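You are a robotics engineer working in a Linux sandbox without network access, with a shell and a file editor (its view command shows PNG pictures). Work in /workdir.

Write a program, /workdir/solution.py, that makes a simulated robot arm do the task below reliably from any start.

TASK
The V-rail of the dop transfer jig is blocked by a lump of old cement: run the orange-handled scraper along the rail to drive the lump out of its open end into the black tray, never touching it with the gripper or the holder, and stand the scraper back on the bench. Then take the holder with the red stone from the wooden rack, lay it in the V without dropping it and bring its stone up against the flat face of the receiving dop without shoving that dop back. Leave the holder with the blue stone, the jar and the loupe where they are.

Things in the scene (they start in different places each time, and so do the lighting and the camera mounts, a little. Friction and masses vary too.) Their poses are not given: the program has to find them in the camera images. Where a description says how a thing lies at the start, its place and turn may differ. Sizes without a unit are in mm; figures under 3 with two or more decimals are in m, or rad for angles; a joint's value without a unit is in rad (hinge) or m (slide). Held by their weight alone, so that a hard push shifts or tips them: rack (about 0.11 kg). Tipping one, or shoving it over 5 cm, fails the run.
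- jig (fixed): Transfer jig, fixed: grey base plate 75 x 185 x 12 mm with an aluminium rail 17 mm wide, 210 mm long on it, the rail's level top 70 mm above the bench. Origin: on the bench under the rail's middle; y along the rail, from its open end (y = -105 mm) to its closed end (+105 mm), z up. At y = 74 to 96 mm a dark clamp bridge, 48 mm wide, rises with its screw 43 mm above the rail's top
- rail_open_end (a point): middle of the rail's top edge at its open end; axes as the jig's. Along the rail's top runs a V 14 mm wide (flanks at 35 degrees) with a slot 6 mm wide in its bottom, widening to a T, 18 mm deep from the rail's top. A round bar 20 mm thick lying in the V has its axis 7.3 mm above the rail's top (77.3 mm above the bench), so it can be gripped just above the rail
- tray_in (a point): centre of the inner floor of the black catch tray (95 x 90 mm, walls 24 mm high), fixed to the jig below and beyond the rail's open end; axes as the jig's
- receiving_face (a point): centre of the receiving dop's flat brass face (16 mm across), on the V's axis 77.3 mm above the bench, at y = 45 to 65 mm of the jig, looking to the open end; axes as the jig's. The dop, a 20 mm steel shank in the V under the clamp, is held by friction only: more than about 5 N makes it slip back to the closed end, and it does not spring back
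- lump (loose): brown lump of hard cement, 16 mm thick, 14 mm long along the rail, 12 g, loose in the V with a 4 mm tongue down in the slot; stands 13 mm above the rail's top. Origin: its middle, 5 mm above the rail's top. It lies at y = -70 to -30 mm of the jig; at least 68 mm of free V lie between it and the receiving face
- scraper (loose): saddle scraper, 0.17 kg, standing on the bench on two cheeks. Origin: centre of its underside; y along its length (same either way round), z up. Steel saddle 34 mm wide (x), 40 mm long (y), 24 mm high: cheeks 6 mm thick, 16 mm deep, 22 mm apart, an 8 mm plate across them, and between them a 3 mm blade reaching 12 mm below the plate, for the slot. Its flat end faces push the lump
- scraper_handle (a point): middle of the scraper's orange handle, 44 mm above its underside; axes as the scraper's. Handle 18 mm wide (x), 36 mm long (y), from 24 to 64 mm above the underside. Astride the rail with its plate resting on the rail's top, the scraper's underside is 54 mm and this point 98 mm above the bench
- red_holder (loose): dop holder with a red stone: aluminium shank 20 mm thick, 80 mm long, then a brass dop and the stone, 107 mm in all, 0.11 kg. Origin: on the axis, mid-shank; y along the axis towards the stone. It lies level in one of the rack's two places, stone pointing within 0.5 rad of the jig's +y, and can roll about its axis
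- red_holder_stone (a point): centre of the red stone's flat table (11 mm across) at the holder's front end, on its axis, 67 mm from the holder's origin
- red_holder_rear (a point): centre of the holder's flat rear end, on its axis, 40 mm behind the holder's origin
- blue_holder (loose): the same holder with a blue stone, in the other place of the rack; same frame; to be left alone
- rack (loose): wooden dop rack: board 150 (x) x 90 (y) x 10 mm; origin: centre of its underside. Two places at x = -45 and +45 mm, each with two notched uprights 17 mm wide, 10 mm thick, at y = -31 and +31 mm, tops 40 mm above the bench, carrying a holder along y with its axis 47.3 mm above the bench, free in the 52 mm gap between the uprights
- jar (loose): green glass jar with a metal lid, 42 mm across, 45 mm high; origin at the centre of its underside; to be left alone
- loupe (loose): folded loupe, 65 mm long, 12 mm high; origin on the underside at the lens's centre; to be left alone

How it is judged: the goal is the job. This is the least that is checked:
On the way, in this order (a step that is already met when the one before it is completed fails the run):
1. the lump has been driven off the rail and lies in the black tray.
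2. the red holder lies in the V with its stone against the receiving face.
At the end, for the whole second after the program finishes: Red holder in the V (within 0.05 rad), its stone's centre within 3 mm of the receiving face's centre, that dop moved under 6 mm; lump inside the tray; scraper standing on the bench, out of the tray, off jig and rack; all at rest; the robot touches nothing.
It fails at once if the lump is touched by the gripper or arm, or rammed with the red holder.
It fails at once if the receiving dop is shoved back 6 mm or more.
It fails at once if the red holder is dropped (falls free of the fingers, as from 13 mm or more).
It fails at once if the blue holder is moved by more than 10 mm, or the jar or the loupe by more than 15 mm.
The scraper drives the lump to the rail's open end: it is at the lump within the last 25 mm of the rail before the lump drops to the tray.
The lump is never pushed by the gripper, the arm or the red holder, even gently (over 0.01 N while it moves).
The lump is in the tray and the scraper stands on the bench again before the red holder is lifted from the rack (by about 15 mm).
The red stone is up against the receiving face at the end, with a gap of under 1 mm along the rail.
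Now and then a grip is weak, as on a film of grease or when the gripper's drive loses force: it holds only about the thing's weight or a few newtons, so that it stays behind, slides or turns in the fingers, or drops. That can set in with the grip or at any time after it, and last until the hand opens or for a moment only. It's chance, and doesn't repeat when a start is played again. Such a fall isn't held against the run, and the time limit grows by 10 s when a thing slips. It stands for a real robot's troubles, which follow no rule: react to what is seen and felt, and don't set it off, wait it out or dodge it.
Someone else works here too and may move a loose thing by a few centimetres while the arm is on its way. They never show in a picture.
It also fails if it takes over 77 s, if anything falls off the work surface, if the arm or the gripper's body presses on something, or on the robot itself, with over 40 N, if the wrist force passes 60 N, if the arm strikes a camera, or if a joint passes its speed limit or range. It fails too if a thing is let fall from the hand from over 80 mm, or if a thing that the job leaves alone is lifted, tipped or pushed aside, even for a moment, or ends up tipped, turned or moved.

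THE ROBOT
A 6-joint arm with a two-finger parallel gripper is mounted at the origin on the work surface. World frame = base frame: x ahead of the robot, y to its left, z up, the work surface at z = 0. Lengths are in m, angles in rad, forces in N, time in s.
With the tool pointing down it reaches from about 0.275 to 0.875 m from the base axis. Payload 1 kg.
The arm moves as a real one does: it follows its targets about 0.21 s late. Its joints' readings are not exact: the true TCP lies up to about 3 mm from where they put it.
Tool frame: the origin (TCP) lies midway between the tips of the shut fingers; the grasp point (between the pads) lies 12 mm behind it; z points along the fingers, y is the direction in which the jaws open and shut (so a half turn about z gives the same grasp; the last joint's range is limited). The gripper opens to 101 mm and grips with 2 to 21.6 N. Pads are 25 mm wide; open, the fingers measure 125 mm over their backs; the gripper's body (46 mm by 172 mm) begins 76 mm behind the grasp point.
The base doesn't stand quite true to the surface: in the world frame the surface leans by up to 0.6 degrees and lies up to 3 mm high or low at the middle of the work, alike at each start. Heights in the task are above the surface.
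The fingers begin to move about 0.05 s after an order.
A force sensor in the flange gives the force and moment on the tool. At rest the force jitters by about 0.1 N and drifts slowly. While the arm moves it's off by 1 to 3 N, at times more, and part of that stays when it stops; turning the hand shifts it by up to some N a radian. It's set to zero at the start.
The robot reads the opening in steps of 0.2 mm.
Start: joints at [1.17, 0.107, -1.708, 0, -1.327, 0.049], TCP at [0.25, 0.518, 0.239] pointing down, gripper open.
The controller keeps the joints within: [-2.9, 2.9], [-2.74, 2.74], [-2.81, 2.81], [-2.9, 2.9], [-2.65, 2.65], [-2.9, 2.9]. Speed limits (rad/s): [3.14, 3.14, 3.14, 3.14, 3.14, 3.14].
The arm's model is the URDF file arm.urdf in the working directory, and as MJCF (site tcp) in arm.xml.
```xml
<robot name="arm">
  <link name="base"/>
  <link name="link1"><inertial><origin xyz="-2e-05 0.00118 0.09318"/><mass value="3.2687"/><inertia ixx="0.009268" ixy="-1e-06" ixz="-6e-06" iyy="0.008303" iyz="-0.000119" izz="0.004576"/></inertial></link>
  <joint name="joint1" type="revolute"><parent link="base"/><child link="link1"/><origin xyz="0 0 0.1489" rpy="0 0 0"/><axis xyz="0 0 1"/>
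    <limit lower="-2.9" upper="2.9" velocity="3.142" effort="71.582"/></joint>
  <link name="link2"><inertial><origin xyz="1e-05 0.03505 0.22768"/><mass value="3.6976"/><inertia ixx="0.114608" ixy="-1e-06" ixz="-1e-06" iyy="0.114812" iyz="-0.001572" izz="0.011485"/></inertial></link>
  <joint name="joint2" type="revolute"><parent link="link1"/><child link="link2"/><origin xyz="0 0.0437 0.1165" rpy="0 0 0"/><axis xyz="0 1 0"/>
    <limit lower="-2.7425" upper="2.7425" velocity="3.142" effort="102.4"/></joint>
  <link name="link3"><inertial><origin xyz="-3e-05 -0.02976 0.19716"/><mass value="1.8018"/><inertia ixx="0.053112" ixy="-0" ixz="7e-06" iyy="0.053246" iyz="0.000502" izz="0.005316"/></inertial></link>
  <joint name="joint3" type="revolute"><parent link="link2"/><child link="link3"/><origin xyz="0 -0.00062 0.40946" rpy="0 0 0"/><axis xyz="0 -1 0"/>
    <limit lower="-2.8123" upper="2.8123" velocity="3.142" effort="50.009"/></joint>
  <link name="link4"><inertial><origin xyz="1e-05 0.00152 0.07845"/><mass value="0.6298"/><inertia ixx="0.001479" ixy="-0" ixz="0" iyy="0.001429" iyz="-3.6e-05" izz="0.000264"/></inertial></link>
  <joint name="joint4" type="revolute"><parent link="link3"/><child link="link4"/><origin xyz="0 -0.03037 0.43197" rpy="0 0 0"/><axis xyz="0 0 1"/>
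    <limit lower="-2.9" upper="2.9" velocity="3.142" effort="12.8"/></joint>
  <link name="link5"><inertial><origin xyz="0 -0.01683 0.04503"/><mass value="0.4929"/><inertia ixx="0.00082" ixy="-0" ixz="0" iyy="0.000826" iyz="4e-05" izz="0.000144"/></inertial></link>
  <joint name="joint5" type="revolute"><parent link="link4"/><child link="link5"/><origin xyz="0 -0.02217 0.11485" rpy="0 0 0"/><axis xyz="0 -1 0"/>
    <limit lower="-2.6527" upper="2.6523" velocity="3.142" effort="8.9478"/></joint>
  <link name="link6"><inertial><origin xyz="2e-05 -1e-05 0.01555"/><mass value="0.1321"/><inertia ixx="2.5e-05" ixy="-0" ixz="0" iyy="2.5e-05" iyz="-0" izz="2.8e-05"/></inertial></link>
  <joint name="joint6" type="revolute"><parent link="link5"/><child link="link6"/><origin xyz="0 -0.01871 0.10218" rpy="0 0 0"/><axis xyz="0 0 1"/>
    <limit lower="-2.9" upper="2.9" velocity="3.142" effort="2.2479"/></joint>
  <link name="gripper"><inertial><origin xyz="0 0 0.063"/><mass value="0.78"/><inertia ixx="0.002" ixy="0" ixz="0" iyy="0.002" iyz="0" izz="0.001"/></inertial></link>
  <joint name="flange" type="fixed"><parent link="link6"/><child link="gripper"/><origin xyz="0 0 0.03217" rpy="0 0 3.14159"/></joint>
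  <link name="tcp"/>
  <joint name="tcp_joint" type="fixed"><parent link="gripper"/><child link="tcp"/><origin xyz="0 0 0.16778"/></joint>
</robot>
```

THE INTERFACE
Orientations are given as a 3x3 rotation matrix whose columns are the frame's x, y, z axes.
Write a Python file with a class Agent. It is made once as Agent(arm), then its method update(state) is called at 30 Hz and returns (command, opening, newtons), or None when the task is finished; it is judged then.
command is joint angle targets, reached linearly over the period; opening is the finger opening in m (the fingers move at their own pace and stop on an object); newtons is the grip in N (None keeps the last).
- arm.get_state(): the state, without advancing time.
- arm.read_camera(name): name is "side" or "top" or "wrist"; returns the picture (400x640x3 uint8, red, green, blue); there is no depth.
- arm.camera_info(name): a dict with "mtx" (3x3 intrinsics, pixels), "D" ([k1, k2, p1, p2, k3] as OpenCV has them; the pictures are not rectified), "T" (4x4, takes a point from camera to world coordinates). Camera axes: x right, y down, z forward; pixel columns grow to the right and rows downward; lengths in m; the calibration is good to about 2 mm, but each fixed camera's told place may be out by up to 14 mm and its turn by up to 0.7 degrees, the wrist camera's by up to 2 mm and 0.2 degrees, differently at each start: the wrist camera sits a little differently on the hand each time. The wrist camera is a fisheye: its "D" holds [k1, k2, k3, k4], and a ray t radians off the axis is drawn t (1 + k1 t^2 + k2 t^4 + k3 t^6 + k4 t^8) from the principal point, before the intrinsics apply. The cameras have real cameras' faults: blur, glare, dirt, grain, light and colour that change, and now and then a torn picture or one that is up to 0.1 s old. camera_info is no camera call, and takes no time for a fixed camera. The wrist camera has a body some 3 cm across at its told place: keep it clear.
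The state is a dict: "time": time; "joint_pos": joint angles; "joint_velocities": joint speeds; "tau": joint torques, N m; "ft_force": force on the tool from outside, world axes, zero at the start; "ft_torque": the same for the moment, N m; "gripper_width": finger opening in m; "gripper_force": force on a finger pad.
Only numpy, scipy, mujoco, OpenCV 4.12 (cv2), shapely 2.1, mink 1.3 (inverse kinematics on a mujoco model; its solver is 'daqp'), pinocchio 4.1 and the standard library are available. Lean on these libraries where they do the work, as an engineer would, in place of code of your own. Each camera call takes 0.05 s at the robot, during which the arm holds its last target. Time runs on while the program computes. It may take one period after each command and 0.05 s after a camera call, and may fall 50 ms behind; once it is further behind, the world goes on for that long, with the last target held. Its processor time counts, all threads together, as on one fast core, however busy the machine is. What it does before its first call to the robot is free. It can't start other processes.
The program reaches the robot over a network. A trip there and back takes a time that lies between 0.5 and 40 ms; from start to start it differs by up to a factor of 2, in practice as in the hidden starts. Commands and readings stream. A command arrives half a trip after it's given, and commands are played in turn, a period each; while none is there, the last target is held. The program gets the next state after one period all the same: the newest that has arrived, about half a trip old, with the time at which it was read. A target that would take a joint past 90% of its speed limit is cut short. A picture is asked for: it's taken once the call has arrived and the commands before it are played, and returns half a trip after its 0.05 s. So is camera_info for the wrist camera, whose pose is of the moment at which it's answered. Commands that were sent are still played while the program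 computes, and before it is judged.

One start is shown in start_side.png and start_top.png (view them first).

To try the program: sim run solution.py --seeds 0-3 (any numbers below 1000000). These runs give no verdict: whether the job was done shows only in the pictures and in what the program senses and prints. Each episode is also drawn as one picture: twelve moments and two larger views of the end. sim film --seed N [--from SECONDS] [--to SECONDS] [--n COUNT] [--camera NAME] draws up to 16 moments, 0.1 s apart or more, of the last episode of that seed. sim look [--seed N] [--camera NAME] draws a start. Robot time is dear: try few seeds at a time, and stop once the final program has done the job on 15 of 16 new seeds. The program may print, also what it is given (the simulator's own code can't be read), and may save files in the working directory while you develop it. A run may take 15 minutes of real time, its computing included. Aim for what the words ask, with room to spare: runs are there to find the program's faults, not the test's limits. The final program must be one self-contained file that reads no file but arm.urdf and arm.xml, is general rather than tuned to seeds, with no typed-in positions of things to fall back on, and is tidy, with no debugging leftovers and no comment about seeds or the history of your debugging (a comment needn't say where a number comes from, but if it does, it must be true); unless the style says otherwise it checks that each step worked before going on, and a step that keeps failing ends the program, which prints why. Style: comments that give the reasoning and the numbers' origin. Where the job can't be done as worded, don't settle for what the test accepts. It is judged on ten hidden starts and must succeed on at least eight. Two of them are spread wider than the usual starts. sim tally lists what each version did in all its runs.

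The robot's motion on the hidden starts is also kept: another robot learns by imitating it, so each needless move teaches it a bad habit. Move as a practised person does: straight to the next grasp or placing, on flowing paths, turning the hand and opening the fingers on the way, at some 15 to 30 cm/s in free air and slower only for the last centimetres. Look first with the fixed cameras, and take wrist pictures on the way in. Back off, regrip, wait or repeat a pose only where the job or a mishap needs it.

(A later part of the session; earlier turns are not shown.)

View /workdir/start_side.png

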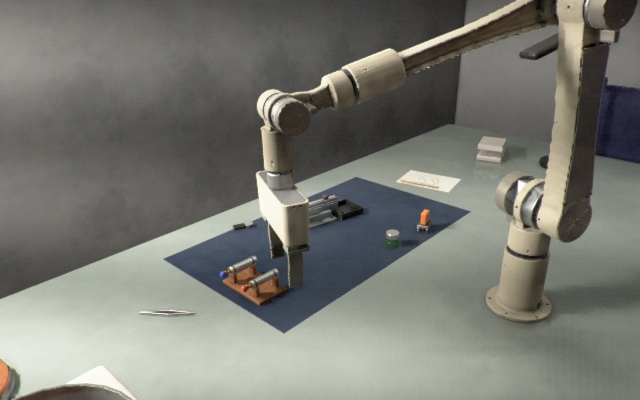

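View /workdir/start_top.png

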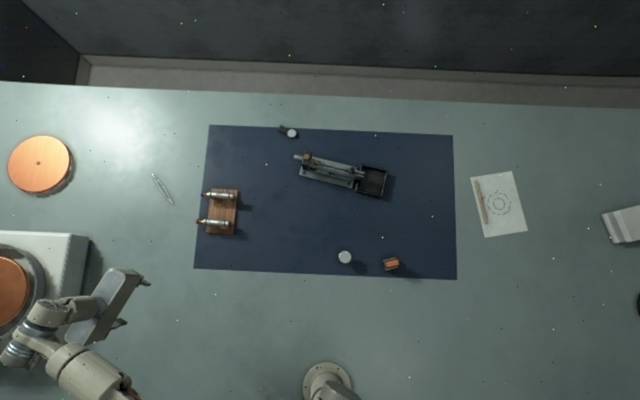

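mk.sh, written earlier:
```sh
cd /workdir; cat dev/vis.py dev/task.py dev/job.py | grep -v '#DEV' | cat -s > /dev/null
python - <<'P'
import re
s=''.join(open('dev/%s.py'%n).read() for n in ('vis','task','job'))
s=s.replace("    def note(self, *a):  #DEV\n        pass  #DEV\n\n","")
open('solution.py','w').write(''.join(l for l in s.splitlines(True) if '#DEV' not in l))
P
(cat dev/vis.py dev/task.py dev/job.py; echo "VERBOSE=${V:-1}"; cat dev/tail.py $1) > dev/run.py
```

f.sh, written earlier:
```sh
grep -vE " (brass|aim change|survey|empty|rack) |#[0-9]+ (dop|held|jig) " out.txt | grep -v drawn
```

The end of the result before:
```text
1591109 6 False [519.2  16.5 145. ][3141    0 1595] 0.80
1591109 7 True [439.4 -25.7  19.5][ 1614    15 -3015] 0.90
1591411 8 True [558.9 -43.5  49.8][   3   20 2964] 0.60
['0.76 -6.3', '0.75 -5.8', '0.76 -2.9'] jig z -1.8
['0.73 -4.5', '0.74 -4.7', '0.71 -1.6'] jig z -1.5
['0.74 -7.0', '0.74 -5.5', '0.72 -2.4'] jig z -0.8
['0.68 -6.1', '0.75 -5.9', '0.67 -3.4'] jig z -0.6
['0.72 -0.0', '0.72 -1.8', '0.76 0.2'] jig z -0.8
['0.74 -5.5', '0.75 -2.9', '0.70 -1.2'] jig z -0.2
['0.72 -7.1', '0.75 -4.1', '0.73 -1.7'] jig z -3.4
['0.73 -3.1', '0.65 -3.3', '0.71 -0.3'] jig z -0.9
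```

```bash
cd /workdir; python - <<'E'
import sys; sys.path.insert(0,'dev'); from ed import edit
edit('dev/job.py',
("        # The scraper is too small to tell","        self.note(thing.name, quality",'''        quality, T = self.fit_resting(thing, view, guess)
'''),
("    def sight_held(",'''    def fit_resting(self, thing, view, guess, tilt=0.003):
        """`fit` for a thing lying on something, which may be turned but is tilted by about `tilt` at most."""
        upright = guess[2, :3] ** 2     # which of its own axes stands upright
        # The scraper is too small to tell its distance as well as its resting height does.
        height = 0.001 if thing is self.scraper else 0.006
        return fit(view, thing.model, guess, np.r_[0.005 + (height - 0.005) * upright, tilt + 0.1 * upright], 7.0)

    def sight_held('''),
("                quality, T = fit(view, thing.model, T, (0.006","                if quality > 0.5:","                quality, T = self.fit_resting(thing, view, T, tilt=0.03)\n"),
("results.append((quality, T, lying[2, 3]))","results.append((quality, T))"),
("            _, thing.pose, height = best","        return bool","            thing.pose = best(results)[1]\n"))
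E
sh dev/mk.sh; sed -i 's/    def wrist_view(s): return s.v/    def wrist_view(s): return s.v\n    def fit_resting(s,*a,**k):\n        r=Agent.fit_resting(s,*a,**k)\n        if r[0]>.52 and a[0] is s.scraper: print("    %.2f"%r[0],r[1][:3,3]*1e3,r[1][2,:3])\n        return r/' dev/a12.py; python dev/a12.py 2>&1| head -40 | grep -v data/
```

```text
    0.76 [437.2 -30.   14.9] [-1.   0.2 -0.1]
1591109 6 True [437.2 -30.   14.9][ 2208  1373 -2487] 0.55
    0.59 [437.3  21.   -0.4] [-0.  0.  1.]
    0.56 [437.8  20.5  -0.5] [0. 0. 1.]
    0.59 [437.3  20.8  -0.4] [0. 0. 1.]
    0.56 [437.8  20.6  -0.5] [-0. -0.  1.]
    0.61 [443.4  13.3  53.3] [-0.1  0.   1. ]
    0.61 [443.4  13.3  53.2] [ 0.1 -0.   1. ]
    0.64 [439.5 -25.7  19.5] [-0.   1.  -0.1]
    0.79 [438.8 -26.8  15.6] [-1.   0.1 -0.1]
1591109 7 True [438.8 -26.8  15.6][ 2410  1442 -2248] 0.57
    0.52 [570.8 -64.9  -4.1] [-0.1 -0.   1. ]
    0.74 [559.  -43.5  49.2] [ 0. -0.  1.]
    0.74 [559.  -43.5  49.1] [-0.  0.  1.]
    0.58 [589.8 -34.9  16. ] [0. 1. 0.]
1591411 8 True [559.  -43.5  49.1][  13   31 2967] 0.49
1591343 14 True [647.5 134.3   5.8][ -5   1 -54] 0.20
1591972 15 False [651.5 -38.  145.1][3140    0 1512] 0.11
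1591972 16 False [ 646.6 -116.1  276.8][3140    0 1510] 0.22
1555249 22 True [517.2  72.6  74. ][-21   0 240] 0.26
1556896 22 True [586.6  72.6  74.3][ -18   -1 -182] 0.30
1605368 19 True [571.3 276.2  42.6][-9 -4  4] 0.24
```

```bash
cd /workdir; python - <<'E'
import sys; sys.path.insert(0,'dev'); from ed import edit
edit('dev/job.py',
("            goal[4] = -np.pi / 4\n","            goal[4] = hand_at(inv(self.in_hand))[4]     # the pitch that has the scraper upright\n"),
("yield handle @ DOWN @ pose","yield shift(z=3 * MM) @ handle @ DOWN @ pose"),("shift(z=-7 * MM) @ handle","shift(z=-5 * MM) @ handle"))
E
python dev/plan.py "{3:('scraper',1.5,6),4:('red holder',0.3,6),5:('red holder',1.3,5),6:('scraper',0.1,8)}"; sh dev/mk.sh dev/drop.py;  sim run dev/run.py --seeds 3-6 > out.txt; sh dev/f.sh | grep -vE "OPEN|lump [0-9]"
```

```text
seed 3: ran (69.0 s, 0.05 s of it while the program computed)
  peaks (forces smoothed over 0.04 s; joint_speed as a share of its limit): {'wrist_N': 7.55, 'joint_speed': 0.46}; upsets: ['scraper was moved 25 mm at 2.9 s']
  printed:
    DROP ['scraper', 1.5, 6]
    3.98 #2 scraper 0.75 [ 485.5 -235.1   -0.9][  0   1 -40]
    4.88 #3 scraper 0.77 [ 484.7 -231.1   -1.6][  0   0 -38]
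    6.08 #3 grip 17.96 19.99
    6.14 #4 in hand 0.77 [ -1.2   0.7 -37.4][ 2 -1  0]
    At 8.0 s the scraper slipped out of the fingers.
    9.87 #6 seek 0.74 [395.9  29.9  15.4][-3076  1398  1931]
    10.77 #7 scraper 0.70 [401.3  31.2  15.8][-3056  1397  1942]
    11.77 #8 scraper 0.71 [399.8  30.6  18.1][-3075  1397  1933]
    12.97 #8 grip 35.92 20.00
    13.03 #9 in hand 0.69 [-1.1 44.2 16.9][-3136  1396  1576]
    18.37 #9 touch True [ 1.1 -0.5  1.7 -0.   1.4]
    20.07 #10 scraper 0.78 [ 489.3 -279.9   22. ][-3120  1393 -1512]
    20.93 #11 scraper 0.83 [ 489.4 -278.3   19.3][-3123  1392 -1515]
    22.13 #11 grip 35.92 20.00
    22.20 #12 in hand 0.77 [ -1.2  34.4 -27.3][    3   965 -1571]
    25.70 #12 touch True [ 0.2  0.1  5.3  0.8 -2.6]
    27.93 #13 scraper 0.70 [ 482.3 -230.5    3. ][   -3     3 -1569]
    28.62 #14 scraper 0.71 [ 481.9 -230.9    2.7][   4   -2 1622]
    29.69 #14 grip 35.92 20.00
    At 29.7 s the fingers missed the scraper.
    30.99 #15 seek 0.72 [ 481.8 -228.5   -1.5][  46  -24 1568]
    31.12 #15 seek 0.72 [ 481.8 -228.5   -1.5][  -45    24 -1574]
    34.34 #16 scraper 0.64 [ 485.1 -232.1   -1.4][  44  -19 1610]
    35.11 #17 scraper 0.67 [ 485.4 -231.6   -1.5][  -43    13 -1540]
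    36.14 #17 grip 37.01 20.00
    At 36.1 s the fingers missed the scraper.
    37.48 #18 seek 0.65 [ 487.3 -230.    -1.7][ -21  -24 1596]
    37.61 #18 seek 0.65 [ 487.3 -230.    -1.7][   20    23 -1545]
    39.44 #19 scraper 0.72 [ 486.7 -231.7   -1.6][ -21  -21 1598]
    40.17 #20 scraper 0.70 [ 487.3 -232.2   -0.8][ -21  -16 1620]
    41.27 #20 grip 35.70 19.99
    At 41.3 s the fingers missed the scraper.
    42.54 #21 seek 0.63 [ 487.9 -230.6   -1.3][    8    37 -1236]
    42.61 #21 seek 0.68 [ 488.1 -231.3   -1.7][  -4  -24 1874]
    42.67 #21 seek 0.62 [ 487.9 -230.6   -1.3][  -8  -38 1907]
    42.74 #21 seek 0.68 [ 488.1 -231.3   -1.7][    4    24 -1268]
    46.01 #22 scraper 0.66 [ 483.4 -231.1   -2.1][    2    19 -1305]
    46.73 #23 scraper 0.68 [ 484. -232.   -3.][    2    16 -1288]
    47.93 #23 grip 17.96 19.98
    48.00 #24 in hand 0.76 [ -1.4  -0.3 -35.7][3 0 1]
    51.70 #27 touch True [ 1.2  0.1  1.4  0.4 -0.1]
    56.33 #28 touch True [ 1.4 -0.6  1.9  0.3  1.6]
    56.76 #30 scraper 0.69 [ 486.  -233.5   -0.3][    1    -1 -1278]
    59.36 #31 red holder 0.69 [456.2 372.2  48.1][  0   0 -33]
    60.12 #32 red holder 0.74 [456.5 372.9  48.2][  0   0 -30]
    61.19 #32 grip 19.49 20.00
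    61.26 #33 in hand 0.69 [-1.  -5.3  4.4][0 0 0]
    65.03 #35 touch True [ 0.4  0.1  2.8  1.8 -0.3]
    66.59 #36 gap 0.71 0.38 [-0.6  0.1  2.4 -1.8 -0.8 -0.1]
    66.59 #36 face True
    67.68 #37 gap 0.74 -0.49 [ 0.4  0.2  0.   1.1  1.  -0.5]
    Done: the lump is in the tray and the red stone is against the receiving face.
    data/r_1638382.pkl
seed 4: ran (30.22 s)
  peaks (forces smoothed over 0.04 s; joint_speed as a share of its limit): {'wrist_N': 7.47, 'joint_speed': 0.33}
  printed:
    DROP ['red holder', 0.3, 6]
    3.67 #2 scraper 0.70 [ 355.6 -219.5   -0.9][-1 -2 27]
    4.36 #3 scraper 0.73 [ 356.  -220.9   -1.9][-1 -3 20]
    5.53 #3 grip 17.96 19.89
    5.58 #4 in hand 0.77 [ -1.3  -0.5 -40. ][ 0 -1  0]
    9.38 #7 touch True [1.2 0.1 3.5 0.4 0.5]
    13.90 #8 touch True [ 0.3 -0.2  0.5  0.1 -0.5]
    14.33 #10 scraper 0.70 [ 357.5 -221.9   -2.8][ 0 -2 44]
    16.59 #11 red holder 0.63 [349.8 282.9  45.8][  0   0 255]
    17.35 #12 red holder 0.74 [350.4 283.8  45. ][ -1   0 260]
    18.38 #12 grip 19.49 20.00
    18.45 #13 in hand 0.71 [-1. -5.  4.][-1  0  1]
    At 19.1 s the red holder slipped out of the fingers.
    19.95 #14 seek 0.53 [351.5 282.2  26.8][ 18  -6 261]
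    20.08 #14 seek 0.76 [350.6 283.   40.9][-15  -1 258]
    20.22 #14 seek 0.76 [350.5 283.2  41.6][ -9  -1 258]
    20.35 #14 seek 0.59 [349.3 284.9  56.2][-85   9 256]
    20.57 #15 red holder 0.77 [350.5 283.1  41.6][ -9  -1 258]
    21.37 #16 red holder 0.72 [351.  282.7  39.7][ -8  -1 256]
    22.40 #16 grip 19.49 20.00
    22.47 #17 in hand 0.69 [-1.  -4.2  7.8][-7  0  1]
    26.29 #19 touch True [ 0.4 -0.   1.7 -0.2 -0.4]
    27.82 #20 gap 0.71 0.14 [-1.1 -0.1  1.9 -9.3 -0.8  3.6]
    27.82 #20 face True
    28.92 #21 gap 0.77 -0.25 [ 0.1 -0.2 -1.5 -4.3  1.   2.3]
    Done: the lump is in the tray and the red stone is against the receiving face.
    data/r_1633680.pkl
seed 5: ran (26.59 s)
  peaks (forces smoothed over 0.04 s; joint_speed as a share of its limit): {'wrist_N': 5.73, 'joint_speed': 0.26}
  printed:
    DROP ['red holder', 1.3, 5]
    3.67 #2 scraper 0.68 [ 458.7 -183.7   -0.7][   0   -1 -218]
    4.37 #3 scraper 0.75 [ 459.7 -186.7   -1.5][  -1   -1 -208]
    5.57 #3 grip 17.96 20.00
    5.62 #4 in hand 0.67 [ -0.6  -1.2 -40.3][2 0 1]
    9.39 #7 touch True [ 0.9 -0.1 -1.  -0.1  0.1]
    13.96 #8 touch True [ 1.  -0.4 -2.8  0.3 -0.4]
    14.39 #10 scraper 0.72 [ 461.9 -186.2   -2.2][   0    0 -200]
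    16.45 #11 red holder 0.66 [458.8 264.5  46.5][ 0  0 59]
    17.22 #12 red holder 0.75 [459.1 266.6  42.1][ 0  0 60]
    18.28 #12 grip 19.49 20.00
    18.34 #13 in hand 0.66 [-0.5 -5.3  4.1][0 0 0]
    At 19.9 s the red holder slipped out of the fingers.
    20.81 #14 seek 0.71 [647.4 136.7   6.3][ -6  -2 -49]
    20.91 #14 seek 0.72 [647.2 136.7   7.1][ -5  -1 -50]
    At 21.2 s the red holder lies too close to the jig to be grasped.
    22.04 #15 seek 0.69 [647.2 136.5   5.6][ -5  -1 -51]
    22.18 #15 seek 0.70 [646.9 136.5   6.3][ -6   0 -54]
    At 22.5 s the red holder lies too close to the jig to be grasped.
    23.41 #16 seek 0.69 [647.4 136.5   5.4][ -5  -1 -49]
    23.54 #16 seek 0.70 [647.  136.8   7.1][ -1  -1 -49]
    23.68 #16 seek 0.53 [633.9 139.9  39.8][ -12    1 -152]
    At 23.9 s the red holder lies too close to the jig to be grasped.
    24.77 #17 seek 0.68 [647.6 136.6   5. ][ -3  -2 -46]
    24.91 #17 seek 0.70 [647.2 136.8   6.7][ -2  -2 -47]
    25.04 #17 seek 0.53 [633.5 140.1  44.4][ -25    2 -149]
    At 25.3 s the red holder lies too close to the jig to be grasped.
    Giving up at 25.3 s: 5 tries with the red holder have failed
    data/r_1632631.pkl
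seed 6: ran (32.97 s)
  peaks (forces smoothed over 0.04 s; joint_speed as a share of its limit): {'wrist_N': 6.27, 'joint_speed': 0.28}
  printed:
    DROP ['scraper', 0.1, 8]
    3.74 #2 scraper 0.77 [ 480.8 -193.8   -0.5][ 0 -2 14]
    4.44 #3 scraper 0.71 [ 481.6 -194.8   -2.2][-1 -3 26]
    5.64 #3 grip 17.96 19.88
    5.71 #4 in hand 0.73 [ -0.5  -1.3 -37.6][ 1 -1  1]
    6.41 #5 slid? 0.69 [ -0.1  -4.3 -25.8 -62.5  -1.2  -0.1]
    At 6.4 s the scraper slid in the fingers.
    8.11 #6 touch True [ 0.5 -0.1 -0.6  0.5 -0.4]
    9.18 #7 seek 0.80 [ 483.1 -193.6   -0.9][-26  -8  46]
    9.24 #7 seek 0.54 [ 481.  -198.    -0.6][-59 -10 375]
    9.31 #7 seek 0.80 [ 483.1 -193.6   -0.9][   26     8 -3096]
    9.38 #7 seek 0.54 [ 480.9 -198.    -0.5][   56    10 -2767]
    9.71 #7 seek 0.62 [ 482.2 -155.7   19.8][1474    4   40]
    9.84 #7 seek 0.54 [ 483.9 -256.    20. ][1543  -10 3121]
    10.38 #8 scraper 0.78 [ 482.9 -193.3   -1.4][-26  -9  50]
    11.11 #9 scraper 0.71 [ 482.9 -193.2   -3. ][-26 -12  56]
    12.31 #9 grip 17.96 19.88
    12.38 #10 in hand 0.73 [ -0.5  -1.  -36.3][-22  -1   1]
    16.01 #13 touch True [ 1.2 -0.  -0.1  0.3 -0.3]
    20.44 #14 touch True [ 1.1 -0.4  1.2  0.2 -0.8]
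    20.87 #16 scraper 0.71 [ 485.6 -193.5   -0.9][ 1  0 64]
    23.13 #17 red holder 0.69 [449.4 306.6  48.4][   0    0 -131]
    23.90 #18 red holder 0.72 [449.5 307.6  48.6][   0    0 -132]
    24.97 #18 grip 19.49 20.00
    25.03 #19 in hand 0.67 [-0.4 -5.5  4.4][-2  0  1]
    29.13 #21 touch True [ 0.5 -0.  -0.1  1.4 -0.3]
    30.56 #22 gap 0.68 -0.01 [-0.3 -0.6  0.1 -6.5 -0.7  1.2]
    30.56 #22 face True
    31.66 #23 gap 0.74 -0.04 [ 0.3 -0.3 -2.1 -2.5  0.1  3.6]
    Done: the lump is in the tray and the red stone is against the receiving face.
    data/r_1633761.pkl
4 run
```

```bash
cd /workdir; python - <<'E'
import sys; sys.path.insert(0,'dev'); from ed import edit
edit('dev/job.py',
("            # The tips reach 6.5 mm below the axis","        elif not self.toppled",'''            # Aimed 8 mm below the axis, the tips end about 6 mm below it: past the shank's widest part,
            # yet above the rail's top (7.3 mm). Brass and stone put the centre of mass ahead of mid-shank.
            places = [shift(*apply(T, (0, y * MM, 0)) - 8 * MM * UP) @ turn(yaw_of(T)) for y in (5, 25, -15)]
'''),
("    def grasping(self, thing):","    def carrying",'''    def grasping(self, thing):
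        """The best hand for the thing that can come straight down without meeting the jig; sets the
        fingers' opening to go with it. The camera is on the side of the thing's +y, so that on the
        rail it sees the receiving face and what is brought up to it."""
        if thing is self.scraper and not self.toppled(thing):
            # It is the same either way round: take the way that turns the hand less, within joint 6's range.
            def effort(T):
                yaw = hand_at(T @ DOWN)[3]
                return abs(yaw - self.motion.goal[3]) + 100 * abs(wrap(yaw - yaw_of(T)))
            thing.pose = min(thing.pose, thing.pose @ turn(np.pi), key=effort)
        palm = list(itertools.product((-25, 0, 25), range(-90, 91, 10), [-86]))
        for grasp, spare in itertools.product(self.grasps(thing), (SPARE, 12 * MM)):
            opening, grasp = self.thickness(thing) + spare, grasp @ shift(y=-self.squint)
            fingers = [(x, side * (opening / 2 / MM + y), z) for x in (-14, 14) for side in (-1, 1)
                       for y, z in ((0, 0), (8, 0), (15, -40))]
            if not JIG.hides(apply(inv(self.jig) @ grasp, np.array(palm + fingers) * MM), 100 * UP).any():
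                self.opening = opening
                return hand_at(grasp)
        raise Mishap(f"the {thing.name} lies too close to the jig to be grasped")

'''),
("        self.opening = self.thickness(self.scraper) + SPARE\n",""),("        self.opening = self.thickness(self.holder) + SPARE\n",""),
("if self.stand is None or self.is_parked():","if self.stand is None:"),
("                    results.append((quality, T))\n",'''                    # A slight tilt is the fit's error rather than a thing leaning on something.
                    tilt = np.cross(T[:3, :3] @ rest[2, :3], UP)
                    if np.linalg.norm(tilt) < 0.06:
                        T[:3, :3] = pose(rotvec=tilt)[:3, :3] @ T[:3, :3]
                    results.append((quality, T))
'''))
E
python dev/plan.py "{1:('scraper',7.2,6),2:('red holder',0.8,6),5:('red holder',1.3,5),6:('red holder',3.2,6)}"; sh dev/mk.sh dev/drop.py;  sim run dev/run.py --seeds 1,2,5,6 > out.txt; sh dev/f.sh | grep -vE "OPEN|lump [0-9]"; cat dev/job.py
```

```text
seed 1: ran (42.63 s)
  peaks (forces smoothed over 0.04 s; joint_speed as a share of its limit): {'wrist_N': 8.04, 'joint_speed': 0.52}
  printed:
    DROP ['scraper', 7.2, 6]
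    3.83 #2 scraper 0.64 [ 475.6 -249.5   -0.4][ -1   0 -54]
    4.53 #3 scraper 0.75 [ 476.1 -249.9   -0.2][ -1  -1 -57]
    5.66 #3 grip 17.96 19.99
    5.72 #4 in hand 0.79 [ -2.7  -0.1 -37.7][ 0 -1  0]
    9.61 #7 touch True [ 1.4  0.3 -0.4  0.7 -0.4]
    At 13.2 s the scraper slipped out of the fingers.
    14.90 #9 seek 0.59 [ 449.1 -279.6   19.2][ 1676    30 -2183]
    14.97 #9 seek 0.55 [ 445.7 -284.3   19.6][ 1673    54 -2157]
    15.10 #9 seek 0.79 [ 445.7 -285.6   15.4][3050 1439 -707]
    15.17 #9 seek 0.79 [ 445.7 -285.6   15.4][3041 1439 -716]
    17.37 #10 scraper 0.73 [ 449.2 -277.4   14.8][3092 1436 -644]
    18.32 #11 scraper 0.64 [ 449.1 -277.2   15.6][3102 1434 -644]
    19.46 #11 grip 35.92 19.96
    19.52 #12 in hand 0.69 [-2.8 44.3 15.1][-3131  1435  1579]
    22.45 #12 touch True [ 0.7 -0.3  4.9  0.5  1.1]
    24.15 #13 scraper 0.69 [ 488.4 -293.7   23.3][ 3097  1434 -1427]
    25.02 #14 scraper 0.83 [ 489.  -295.2   21. ][ 3092  1433 -1430]
    26.18 #14 grip 35.70 20.00
    26.24 #15 in hand 0.82 [ -2.9  30.4 -32.7][   -1   924 -1570]
    29.71 #15 touch True [ 0.2 -0.   5.4  0.8 -2.4]
    30.13 #17 scraper 0.70 [ 476.  -250.     3.8][   0   -3 1780]
    33.13 #18 red holder 0.58 [427.6 349.   48.1][  0   0 125]
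    33.90 #19 red holder 0.70 [428.2 348.2  46.3][ -1   0 128]
    34.93 #19 grip 19.49 20.00
    34.99 #20 in hand 0.65 [-2.4 -5.4  5.7][-1  0  0]
    38.66 #22 touch True [ 0.6 -0.   0.4  1.6 -0.5]
    40.23 #23 gap 0.68 0.48 [-0.6 -0.2  1.5 -8.3 -1.7  2.4]
    40.23 #23 face True
    41.32 #24 gap 0.67 -0.10 [ 0.3  0.1 -0.8 -1.  -1.5  2. ]
    Done: the lump is in the tray and the red stone is against the receiving face.
    data/r_1649312.pkl
seed 2: ran (32.21 s)
  peaks (forces smoothed over 0.04 s; joint_speed as a share of its limit): {'wrist_N': 6.23, 'joint_speed': 0.28}; upsets: ['scraper was moved 19 mm at 3.1 s']
  printed:
    DROP ['red holder', 0.8, 6]
    3.66 #2 scraper 0.69 [ 417.4 -204.3   -1.5][  -1   -3 -233]
    4.39 #3 scraper 0.75 [ 418.5 -208.1   -2.3][  -1   -5 -246]
    5.59 #3 grip 17.96 19.93
    5.65 #4 in hand 0.67 [ -0.6  -0.5 -39.7][ 3 -1  1]
    9.65 #7 touch True [ 1.3  0.2 -1.7  0.4  0.5]
    14.28 #8 touch True [ 0.1 -0.1 -2.3  0.1 -0.1]
    14.71 #10 scraper 0.71 [ 419.8 -207.8   -2.9][   1   -3 -225]
    17.07 #11 red holder 0.69 [582.6 283.3  48.1][  0   0 209]
    17.83 #12 red holder 0.75 [584.3 285.   46.6][  0   0 221]
    18.90 #12 grip 19.49 20.00
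    18.97 #13 in hand 0.70 [-0.7 -4.9  6.1][1 0 1]
    At 20.1 s the red holder slipped out of the fingers.
    20.97 #14 seek 0.59 [735.7 337.    7.3][-17  -5 531]
    21.00 #14 seek 0.60 [734.8 336.6   8.7][-17  -4 529]
    21.03 #14 seek 0.53 [718.7 327.6  33.2][-66 -12 422]
    22.27 #15 red holder 0.68 [732.6 334.1   8. ][  0   0 452]
    23.36 #16 red holder 0.72 [734.2 335.4  10.8][ -1   0 469]
    24.43 #16 grip 19.49 20.35
    24.49 #17 in hand 0.70 [-0.6 -4.7  7. ][0 0 0]
    28.36 #19 touch True [ 0.4  0.1  1.4  0.8 -0.2]
    29.79 #20 gap 0.66 0.04 [-0.7  0.1  1.3  5.1  0.8 -0.4]
    29.79 #20 face True
    30.89 #21 gap 0.74 -0.13 [ 0.3 -0.1 -0.5  1.7  2.4  3.1]
    Done: the lump is in the tray and the red stone is against the receiving face.
    data/r_1647781.pkl
seed 5: ran (36.81 s)
  peaks (forces smoothed over 0.04 s; joint_speed as a share of its limit): {'wrist_N': 15.06, 'joint_speed': 0.47}
  printed:
    DROP ['red holder', 1.3, 5]
    3.67 #2 scraper 0.68 [ 458.7 -183.7   -0.7][   0   -1 -218]
    4.37 #3 scraper 0.75 [ 459.7 -186.7   -1.5][  -1   -1 -208]
    5.57 #3 grip 17.96 20.00
    5.62 #4 in hand 0.67 [ -0.6  -1.2 -40.3][2 0 1]
    9.39 #7 touch True [ 0.9 -0.1 -1.  -0.1  0.1]
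    13.96 #8 touch True [ 1.  -0.4 -2.8  0.3 -0.4]
    14.39 #10 scraper 0.72 [ 461.9 -186.2   -2.2][   0    0 -200]
    16.45 #11 red holder 0.66 [458.8 264.5  46.5][ 0  0 59]
    17.22 #12 red holder 0.75 [459.1 266.6  42.1][ 0  0 60]
    18.28 #12 grip 19.49 20.00
    18.34 #13 in hand 0.67 [-0.6 -5.2  5.8][0 0 1]
    At 19.9 s the red holder slipped out of the fingers.
    20.81 #14 seek 0.65 [647.5 135.7   5.9][  0   1 -53]
    20.91 #14 seek 0.66 [647.1 135.8   7.2][ -1   1 -56]
    21.91 #15 red holder 0.62 [646.3 134.    6.5][  0   0 -52]
    23.01 #16 red holder 0.55 [647.9 132.6   6.9][  0   0 -47]
    At 23.7 s the fingers came down on something at the red holder.
    25.04 #17 seek 0.68 [647.6 134.7   5.7][-17   1 -43]
    25.18 #17 seek 0.68 [647.5 135.3   7.4][-12   2 -44]
    25.31 #17 seek 0.53 [640.6 138.3  20.9][ -70    0 -165]
    26.00 #18 red holder 0.67 [647.5 135.1   4.5][  0   0 -45]
    27.10 #19 red holder 0.71 [645.7 134.7   6.6][ -1   0 -82]
    28.03 #19 grip 19.71 20.04
    28.09 #20 in hand 0.65 [ -0.4 -26.9  -4.5][299   1  -3]
    29.66 #21 slid? 0.72 [ -0.1   0.2  -7.  165.9   0.8   0.5]
    31.39 #22 touch True [ 0.1 -0.2  1.6 -1.3 -2.1]
    32.69 #22 grip 19.49 20.00
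    32.76 #23 in hand 0.72 [-0.4 -0.7  8.8][2 0 0]
    34.39 #24 gap 0.68 0.37 [ 0.3 -0.4  0.9 -1.  -0.7  2.5]
    34.39 #24 face False
    35.49 #25 gap 0.68 -0.20 [ 0.3 -0.1 -0.4  8.5 -0.6  0.4]
    Done: the lump is in the tray and the red stone is against the receiving face.
    data/r_1648220.pkl
seed 6: ran (30.37 s, 1.11 s of it while the program computed)
  peaks (forces smoothed over 0.04 s; joint_speed as a share of its limit): {'wrist_N': 4.33, 'joint_speed': 0.28}
  printed:
    DROP ['red holder', 3.2, 6]
    3.74 #2 scraper 0.77 [ 480.8 -193.8   -0.5][ 0 -2 14]
    4.44 #3 scraper 0.71 [ 481.6 -194.8   -2.2][-1 -3 26]
    5.64 #3 grip 17.96 19.88
    5.71 #4 in hand 0.73 [ -0.5  -1.3 -37.6][ 1 -1  1]
    9.28 #7 touch True [ 1.  -0.  -0.5  0.1 -0.1]
    13.68 #8 touch True [ 0.3 -0.1 -0.1  0.1 -0.3]
    14.11 #10 scraper 0.78 [ 482.4 -195.     0. ][ 0  0 32]
    16.38 #11 red holder 0.52 [449.  307.3  30.1][   0    0 -154]
    17.21 #12 red holder 0.72 [449.5 307.7  49. ][   0    0 -130]
    18.18 #12 grip 19.49 20.00
    18.24 #13 in hand 0.67 [-0.3 -5.2  7.6][-1  0  0]
    At 21.8 s the red holder slipped out of the fingers.
    At 24.1 s the red holder is nowhere to be seen.
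    At 25.7 s the red holder is nowhere to be seen.
    At 27.2 s the red holder is nowhere to be seen.
    At 28.8 s the red holder is nowhere to be seen.
    Giving up at 28.7 s: 5 tries with the red holder have failed
    data/r_1647612.pkl
4 run
# ---------------------------------------------------------------- the job

class Mishap(Exception):
    """A step didn't work; it may when tried again."""


class GiveUp(Exception):
    """The job can't be finished."""


class Thing:
    """A loose thing that the hand has to move."""

    def __init__(self, name, model, spot, astray, top, rests):
        self.name, self.model = name, model
        self.spot = spot        # finds it roughly in a wrist picture
        self.astray = astray    # how far from its expected place it is looked for
        self.top = top          # how far it reaches above the fingertips when grasped
        self.rests = rests      # the ways it may lie after a fall, as poses over the bench
        self.pose = None        # where it was last seen or left


WORK_CENTRE, WORK_REACH = (0.55, 0.0), (0.3, 0.5)   # the bench ahead that the arm can reach
TRAVEL_HEIGHT = 140 * MM    # of the fingertips: 27 mm over the clamp screw, the tallest thing
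SPARE = 28 * MM             # the fingers open this much wider than what they take
FIRM = 20.0                 # N
BUMP = 18.0                 # N; far above the sensor's errors and well under the 40 N allowed
TRIES = 5


class Agent:
    def __init__(self, arm):
        self.arm = arm
        # The top camera may be 25 mm out and a thing may be moved by a few centimetres; for the
        # holder, the rack's other place (90 mm away) must be covered too.
        self.scraper = Thing("scraper", SCRAPER, spot_scraper, 80 * MM, 27 * MM,
                             [shift(), shift(z=ASTRIDE), pose((0, 0, 20 * MM), (np.pi / 2, 0, 0)),
                              pose((0, 0, 17 * MM), (0, np.pi / 2, 0))])
        self.holder = Thing("red holder", HOLDER, spot_holder, 130 * MM, 17 * MM,
                            [shift(z=z) for z in (SHANK_RADIUS, 25 * MM, RACK_AXIS, V_AXIS)])
        self.states = [arm.get_state()]
        self.motion = Motion(self.state["joint_pos"])
        self.lens = arm.camera_info("wrist")
        self.mount = inv(self.motion.forward(arm.get_state()["joint_pos"])) @ self.lens["T"]
        self.opening = self.state["gripper_width"]
        self.held = self.in_hand = None     # the thing in the fingers, and its pose in the tool frame
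        self.slid = False                   # whether it has moved there since the grip
        self.pinch = self.grip_quality = 0  # the opening at the grip, and how well the thing fitted then
        self.squint = 0.0                   # how far beside the jaws' middle the camera sees a held thing
        self.jig = self.face = None         # the jig's pose, and the receiving face's y in it
        self.bench_heights, self.faces = [], []
        self.stand = None                   # where the scraper goes back to
        self.scraped = self.lump_in_tray = False
        self.steps = self.job()

    def update(self, state):
        self.states.append(state)
        try:
            next(self.steps)
        except StopIteration:
            return None
        except GiveUp as reason:
            print(f"Giving up at {state['time']:.1f} s: {reason}")
            return None
        return self.motion.advance(), self.opening, FIRM

    def note(self, *a):  #DEV
        pass  #DEV

    # ---- pictures. Methods that yield let one control period pass at each yield.

    @property
    def state(self):
        return self.states[-1]

    def force(self, readings):
        return np.mean([state["ft_force"] for state in self.states[-readings:]], 0)

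    def tool(self):
        return self.motion.forward(self.state["joint_pos"])

    def hand(self):
        return hand_at(self.tool())

    def top_view(self):
        info = self.arm.camera_info("top")
        return View(self.arm.read_camera("top"), info, info["T"])

    def wrist_view(self):
        picture = self.arm.read_camera("wrist")
        after = self.arm.get_state()
        self.states.append(after)
        # The call returns 0.05 s after the picture is taken, which is typically 0.01 s old by then.
        times, joints = zip(*((state["time"], state["joint_pos"]) for state in self.states[-6:]))
        tool = self.motion.forward([np.interp(after["time"] - 0.06, times, joint) for joint in np.transpose(joints)])
        blockers = [(PALM, tool)] + [(finger, tool @ shift(y=side * after["gripper_width"] / 2))
                                     for side, finger in FINGERS.items()]
        return View(picture, self.lens, tool @ self.mount, blockers, tool)

    def survey(self):
        """Jig and scraper from the top camera: good to some 25 mm, enough to set out."""
        for _ in range(TRIES):
            view = self.top_view()
            jig_match, self.jig = yield from search(view, JIG, shift(*WORK_CENTRE), np.arange(-1.6, 1.7, 0.2),
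                                                    WORK_REACH, 6 * MM)
            match, self.scraper.pose = yield from search(view, SCRAPER, shift(*WORK_CENTRE),
                                                         np.arange(-1.5, 1.6, 0.3), WORK_REACH, 4 * MM)
            self.note('survey', jig_match, match, self.jig, self.scraper.pose)  #DEV
            if jig_match > 0.42 and match > 0.6:
                return
        raise GiveUp("the top camera doesn't show the jig and the scraper")

    def find_rack(self):
        """The red holder from the top camera: first the rack, then which place has the red stone."""
        start = shift(*WORK_CENTRE, RACK_AXIS) @ turn(yaw_of(self.jig))
        for _ in range(TRIES):
            view = self.top_view()
            match, first = yield from search(view, RACK, start, np.arange(-0.6, 0.7, 0.2), WORK_REACH, 6 * MM)
            self.note('rack', match, first)  #DEV
            if match > 0.45:
                places, stone = (first, first @ shift(90 * MM)), (1, 0, -1)
                self.holder.pose = max(places, key=lambda T: view.sample(view.project(
                    apply(T, np.mgrid[-3:4:3, 58:67:4, 0:1].T[0] * MM))).mean((0, 1)) @ stone)
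                return
        raise GiveUp("the top camera doesn't show the rack")

    def sight_jig(self, view, afresh=False):
        """Updates the jig and the receiving face from a wrist picture; says whether it could.
        Returns their poses as this very picture has them, else None."""
        carried = [(self.held.model, view.tool @ self.in_hand)] if self.held else []
        guesses = [self.jig]
        if afresh:
            yaws = [0.0] if self.faces else np.arange(-0.06, 0.07, 0.03)
            guesses.append(find(view, JIG, self.jig, yaws, 40 * MM, 2 * MM)[1])
        results = []
        for guess in guesses:
            yield
            results.append(fit(view, JIG, guess, (0.005, 0.005, 0.004, 0.004, 0.002, 0.02), 7.0, carried))
        quality, jig = best(results)
        self.note('jig', [round(float(r[0]), 2) for r in results], jig)  #DEV
        if quality < 0.45:
            return None
        # A late picture from a sinking hand misjudges the height, hence the median.
        self.bench_heights.append(jig[2, 3])
        self.jig = shift(*jig[:2, 3], np.median(self.bench_heights)) @ turn(yaw_of(jig))

        yield
        blockers = carried + [(CLAMP, jig)]
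        if self.held is self.holder or self.on_rail(self.holder):
            guess = self.face
        else:
            # The dop begins with 14 mm of brass, its face at 45 to 65 mm.
            rich, (_, y, _) = richest(view, jig, (-4, 5), (25, 85), V_AXIS + 3 * MM, (9, 14), brassiness, blockers)
            guess = np.clip(y - 7 * MM, 45 * MM, 65 * MM)
            self.note('brass', rich, y * 1e3 - 7)  #DEV
        quality, dop = fit(view, DOP, jig @ shift(0, guess, V_AXIS), (3e-4, 0.004, 3e-4, 1e-3, 1e-3, 1e-3), 5.0, blockers)
        self.note('dop', quality, offset(jig, dop)[1] * 1e3)  #DEV
        if quality < 0.4:
            return None
        self.faces.append(offset(jig, dop)[1])
        self.face = np.median(self.faces)
        return dop

    def sight_thing(self, thing, view, heights):
        """Finds the thing near where it is expected: someone may have moved it a few centimetres.
        `heights` collects its height from picture to picture."""
        guess = yield from thing.spot(view, thing.pose, 0.6, thing.astray)
        if guess is None:
            return False
        yield
        quality, T = self.fit_resting(thing, view, guess)
        self.note(thing.name, quality, T)  #DEV
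        if quality < 0.45:
< truncated lines 298-500 >
..._in(aim, thing.top + 10 * MM, 30 * MM)
        self.motion.move(goal, 0.09, 0.3)
        if (yield from self.feel(-UP, 7.0, 4 * MM)) and self.hand()[2] > goal[2] + 4 * MM:
            raise Mishap(f"the fingers came down on something at the {thing.name}")
        yield from self.close_on(thing)

    def close_on(self, thing):
        self.opening = 0.0
        widths = []
        while len(widths) < 7 or widths[-3] - widths[-1] > 0.7 * MM:
            yield
            widths.append(self.state["gripper_width"])
        self.pinch = widths[-1]
        self.note('grip', self.pinch * 1e3, self.state["gripper_force"])  #DEV
        if abs(self.pinch - self.thickness(thing)) > 3 * MM:
            raise Mishap(f"the fingers missed the {thing.name}")
        # The pads have squared and centred the thing. Seeing it there tells how the camera really
        # sits across the jaws (up to 2 mm off), an error that then drops out of every placing.
        view = self.wrist_view()
        guess = inv(view.tool) @ thing.pose
        across = max(guess[:3, :3].T, key=lambda axis: abs(axis[1]))
        guess[:3, :3] = pose(rotvec=np.cross(across, (0, np.sign(across[1]), 0)))[:3, :3] @ guess[:3, :3]
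        guess[1, 3] = self.squint
        self.grip_quality, T = fit(view, thing.model, view.tool @ guess, (0.003, 0.004, 0.003, 0.005, 0.002, 0.003), 8.0)
        self.held, self.in_hand, self.slid = thing, inv(view.tool) @ T, False
        self.squint = self.in_hand[1, 3]
        self.note('in hand', self.grip_quality, DOWN @ self.in_hand)  #DEV

    def release(self):
        thing, self.held, self.opening = self.held, None, self.pinch + SPARE
        thing.pose = self.tool() @ self.in_hand
        for _ in range(20):
            yield
            if self.state["gripper_width"] > self.pinch + 6 * MM:
                break

    def regrip(self):
        """For a thing that has slid in the fingers and now rests on the rail."""
        thing = self.held
        yield from self.release()
        self.motion.move(self.grasping(thing), 0.1, 0.3)
        yield from self.feel(-UP, 7.0, 2 * MM)
        yield from self.close_on(thing)

    def onto_rail(self, place, gap):
        """Brings the held thing to rest on the rail at `place()`, a pose in the jig's frame."""
        def aim(view, afresh):
            yield from self.sight_held(view)
            if (yield from self.sight_jig(view, afresh)) is None:
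                return None
            return self.carrying(self.jig @ place())

        goal = yield from self.close_in(aim, gap, 16 * MM)
        high = yield from self.touch_down(goal, 0.06)
        # A miss stops it higher: the blade on a flank by 9 mm, the cheeks on the rail by 16.
        if high > 7 * MM:
            raise Mishap(f"the {self.held.name} stopped {high / MM:.0f} mm above its seat on the rail")
        self.motion.move(at_height(goal, self.hand()[2] + 1 * MM))
        self.held.pose = self.jig @ place()
        if self.slid or high < -5 * MM:
            self.in_hand = inv(self.tool()) @ self.held.pose
            yield from self.regrip()

    def slide(self, distance, speed, ramp):
        self.motion.move(self.motion.goal + np.r_[self.jig[:3, 1] * distance, 0, 0], speed, ramp)

    def held_y(self):
        """The held thing's y along the rail once the hand is at its goal."""
        return offset(self.jig, tool_pose(self.motion.goal) @ self.in_hand)[1]

    # ---- the lump

    def scrape(self):
        def place():
            # At least 68 mm are free before the face: this leaves 12 mm to it and 16 to the lump.
            face = 45 * MM if self.face is None else self.face
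            return shift(0, face - 12 * MM - SCRAPER_HALF, ASTRIDE)

        if not (self.on_rail(self.scraper) and offset(self.jig @ place(), self.scraper.pose)[1] > -16 * MM):
            yield from self.rise()
            yield from self.sight_held(self.wrist_view())
            if self.slid:
                raise Mishap("the scraper slid in the fingers")
            yield from self.head_for(self.carrying(self.jig @ place()))
            yield from self.onto_rail(place, 24 * MM)      # the cheeks 8 mm above the rail
        # The scraper's front ends 12 mm past the rail's end: the lump is off, and the scraper
        # would still stand there if the grip failed.
        self.slide(RAIL_END - 12 * MM + SCRAPER_HALF - self.held_y(), 0.08, 0.3)
        if (yield from self.feel(-self.jig[:3, 1], 12.0, 4 * MM)):
            raise Mishap("the scraper jammed on the rail")
        self.scraped = True

    def park(self):
        """Stands the scraper where it came from, with a look into the tray on the way."""
        yield from self.rise(self.jig[2, 3] + RAIL_TOP + 15 * MM + self.in_hand[2, 3])
        self.motion.move(at_height(self.carrying(self.stand), self.motion.goal[2]))
        while self.motion.time_left() > 0.45 and offset(self.jig, self.tool() @ self.mount)[1] > RAIL_END - 45 * MM:
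            yield from self.tick()
        view = self.wrist_view()
        yield from self.sight_held(view)
        if self.scraped:
            self.sight_lump(view)
        yield from self.until(0.3)
        high = yield from self.touch_down(self.carrying(self.stand), 0.18)
        if high > (15 if self.slid else 7) * MM:
            raise Mishap("the scraper came down on something")
        yield from self.release()
        self.scraper.pose = self.stand

    def right_scraper(self):
        """For a scraper picked up lying: first lays it at its old place, which is known to be free,
        and from the leaning grasp there turns it onto its cheeks. The camera comes low in that, so
        it is turned away from the jig."""
        goal = hand_at(shift(*self.stand[:2, 3], self.motion.goal[2]) @ turn(yaw_of(self.jig) + np.pi) @ DOWN)
        goal[4] = self.motion.goal[4]
        if goal[4] > 0.7:
            goal[4] = hand_at(inv(self.in_hand))[4]     # the pitch that has the scraper upright
            goal = self.carrying(self.stand, goal)
        yield from self.head_for(goal)
        yield from self.until(0.3)
        yield from self.touch_down(goal, 0.15)
        yield from self.release()

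    def is_parked(self):
        T = inv(self.jig) @ self.scraper.pose
        corners = apply(T, np.array([(-17, -20, 0), (17, -20, 0), (17, 20, 0), (-17, 20, 0)]) * MM)
        return T[2, 2] > 0.99 and T[2, 3] < 8 * MM and not JIG_FOOTPRINT.intersects(shapely.Polygon(corners[:, :2] / MM))

    def fetch_scraper(self):
        yield from self.head_for(self.grasping(self.scraper))
        if not self.faces:
            yield from self.pass_by(-0.02)
            view = self.wrist_view()
            yield from self.sight_jig(view, afresh=True)
            self.note('empty', richest(view, self.jig, (-43, 44), (TRAY_Y[0] + 4, TRAY_Y[1] - 4), 10 * MM, (9, 9), brownness)[0], richest(view, self.jig, (-5, 6), (-112, 30), RAIL_TOP + 7 * MM, (9, 9), brownness)[0])  #DEV
        yield from self.pick(self.scraper)
        if self.stand is None:
            self.stand = shift(*self.scraper.pose[:3, 3]) @ turn(yaw_of(self.scraper.pose))

    def clear_rail(self):
        while self.held or not (self.scraped and self.is_parked()):
            if not self.held:
                yield from self.fetch_scraper()
            if self.toppled(self.scraper):
                yield from self.right_scraper()
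                continue
            if not self.scraped:
                yield from self.scrape()
            yield from self.park()
            break

        self.motion.move(at_height(self.motion.goal, TRAVEL_HEIGHT), ramp=0.3)
        yield from self.find_rack()
        yield from self.head_for(self.grasping(self.holder))
        view = self.wrist_view()
        if not (yield from self.sight_thing(self.scraper, view, [])) or not self.is_parked():
            raise Mishap("the scraper isn't standing on the bench")
        self.sight_lump(view)
        if not self.lump_in_tray:
            yield from self.pass_by(-0.19)
            view = self.wrist_view()
            self.sight_lump(view)
        if not self.lump_in_tray:
            if richest(view, self.jig, (-5, 6), (-112, 30), RAIL_TOP + 7 * MM, (9, 9), brownness)[0] > 8:
                self.scraped = False
                raise Mishap("the lump is still on the rail")
            print("The rail is clear, but the lump doesn't show in the tray: the rail's end may hide it.")

    def pass_by(self, y):
        """Waits until the travelling hand passes that y of the jig, or is about to arrive."""
        ahead = np.sign((self.motion.goal - self.hand())[:3] @ self.jig[:3, 1])
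        while (y - offset(self.jig, self.tool())[1]) * ahead > 0 and self.motion.time_left() > 0.5:
            yield from self.tick()

    # ---- the holder

    def bring_up(self):
        """Slides the holder along the V until the stone is felt and seen to touch the face."""
        for _ in range(3):
            gap = self.face - STONE_AHEAD - self.held_y()
            if gap > 8 * MM:
                self.slide(gap - 5 * MM, 0.05, 0.3)
                yield from self.until(0.2)
                gap = 5 * MM
            # 1.5 N is felt well before the dop gives way at 5 N. Should it be missed, the stroke
            # ends 2.5 mm on, which the arm's own give (about 1 mm per newton) takes up.
            self.slide(gap + 2.5 * MM, 0.007, 0.2)
            yield from self.pause(0.4)      # the hand is under way: the V's friction is in the zero
            touched = yield from self.feel(self.jig[:3, 1], 1.5, 0.3 * MM)
            view = self.wrist_view()
            yield from self.sight_held(view)
            gap = yield from self.sight_gap(view, view.tool @ self.in_hand)
            self.note('face', touched)  #DEV
            # With the holder still in the hand, contact reads as up to 0.9 mm, so the touch
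            # counts for more. If it tells nothing, pushing on is the worse risk.
            if gap is None or gap < (1.5 if touched else 0.6) * MM:
                return

    def sight_gap(self, view, guess):
        """The gap between stone and face, both from the one picture; None if they don't show."""
        dop = yield from self.sight_jig(view)
        if dop is None:
            return None
        yield
        quality, T = fit(view, HOLDER, guess, (0.002, 0.003, 0.002, 0.01, 0.002, 0.003 if self.held else 0.01))
        if quality < 0.45:
            return None
        self.holder.pose = T
        yield
        # Both lie on the V's axis, so only their places along it are left to find.
        spread = (0.001, 0.002, 3e-4, 1e-3, 1e-3, 1e-3)
        _, head = fit(view, DOP_HEAD, dop, spread, 3.0, [(CLAMP, self.jig)])
        _, nose = fit(view, HOLDER_NOSE, dop @ shift(y=offset(dop, T)[1]), spread, 3.0)
        # Measured so, a stone that touches the face reads 0.4 mm on average.
        gap = -offset(head, nose)[1] - STONE_AHEAD - 0.4 * MM
        self.note('gap', quality, gap * 1e3, offset(dop, T @ shift(y=STONE_AHEAD)) * 1e3)  #DEV
        return gap

    def mount_holder(self):
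        def place():
            return shift(0, self.face - 6 * MM - STONE_AHEAD, V_AXIS)

        if not self.held:
            if np.linalg.norm((self.grasping(self.holder) - self.motion.goal)[:2]) > 1 * MM:
                yield from self.head_for(self.grasping(self.holder))
            yield from self.pick(self.holder)
        if not self.on_rail(self.holder) or self.hand()[2] > V_AXIS + 10 * MM:
            yield from self.head_for(self.carrying(self.jig @ place()))
            yield from self.onto_rail(place, 20 * MM)      # the stone still above the dop
        yield from self.bring_up()
        yield from self.release()
        self.motion.move(raised(self.motion.goal, 45 * MM), 0.15, 0.3)
        yield from self.within(3 * MM)
        for _ in range(3):
            gap = yield from self.sight_gap(self.wrist_view(), self.holder.pose)
            if gap is not None and gap < 0.6 * MM and self.on_rail(self.holder):
                return
        raise Mishap("the stone isn't up against the face")

    # ---- mishaps

    def recover(self, thing):
        self.motion.stop_at(self.hand())
        if not self.held:
            self.opening = max(self.opening, 20 * MM + SPARE)
            yield from self.pause(0.25)
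        if self.held is self.scraper and self.slid and not self.toppled(thing):
            yield from self.park()
        # Not watching the force at first: the hand may still be pressing on what stopped it.
        self.motion.move(at_height(self.motion.goal, max(TRAVEL_HEIGHT, self.motion.goal[2] + 10 * MM)), ramp=0.3)
        yield from self.pause(0.5)
        yield from self.within(4 * MM)
        if self.held:
            thing.pose = self.tool() @ self.in_hand
        elif not (yield from self.seek(thing, 0.13)):
            # From higher up, and with the camera rather than the fingers over the place.
            x, y, _ = thing.pose[:3, 3] - 80 * MM * self.tool()[:3, 0]
            self.motion.move(np.r_[x, y, 0.28, self.motion.goal[3], 0])
            yield from self.within(4 * MM)
            if not (yield from self.seek(thing, 0.3)):
                raise Mishap(f"the {thing.name} is nowhere to be seen")

    def seek(self, thing, reach):
        """Looks around where the thing was lost; it may lie any way round, in any way it can rest."""
        view, results = self.wrist_view(), []
        for rest, quarter in itertools.product(thing.rests, range(4)):
            lying = shift(*thing.pose[:2, 3], self.jig[2, 3]) @ turn(quarter * np.pi / 2) @ rest
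            T = yield from thing.spot(view, lying, 0.8, reach)
            if T is not None:
                quality, T = self.fit_resting(thing, view, T, tilt=0.03)
                if quality > 0.5: self.note('seek', quality, T)  #DEV
                if quality > 0.56 and abs(T[2, 3] - lying[2, 3]) < 10 * MM:
                    # A slight tilt is the fit's error rather than a thing leaning on something.
                    tilt = np.cross(T[:3, :3] @ rest[2, :3], UP)
                    if np.linalg.norm(tilt) < 0.06:
                        T[:3, :3] = pose(rotvec=tilt)[:3, :3] @ T[:3, :3]
                    results.append((quality, T))
        if results:
            thing.pose = best(results)[1]
        return bool(results)

    def job(self):
        yield from self.survey()
        for step, thing in ((self.clear_rail, self.scraper), (self.mount_holder, self.holder)):
            for attempt in range(TRIES):
                try:
                    if attempt:
                        yield from self.recover(thing)
                    yield from step()
                    break
                except Mishap as mishap:
                    print(f"At {self.state['time']:.1f} s {mishap}.")
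            else:
                raise GiveUp(f"{TRIES} tries with the {thing.name} have failed")
        print("Done: the lump is in the tray and the red stone is against the receiving face.")
```

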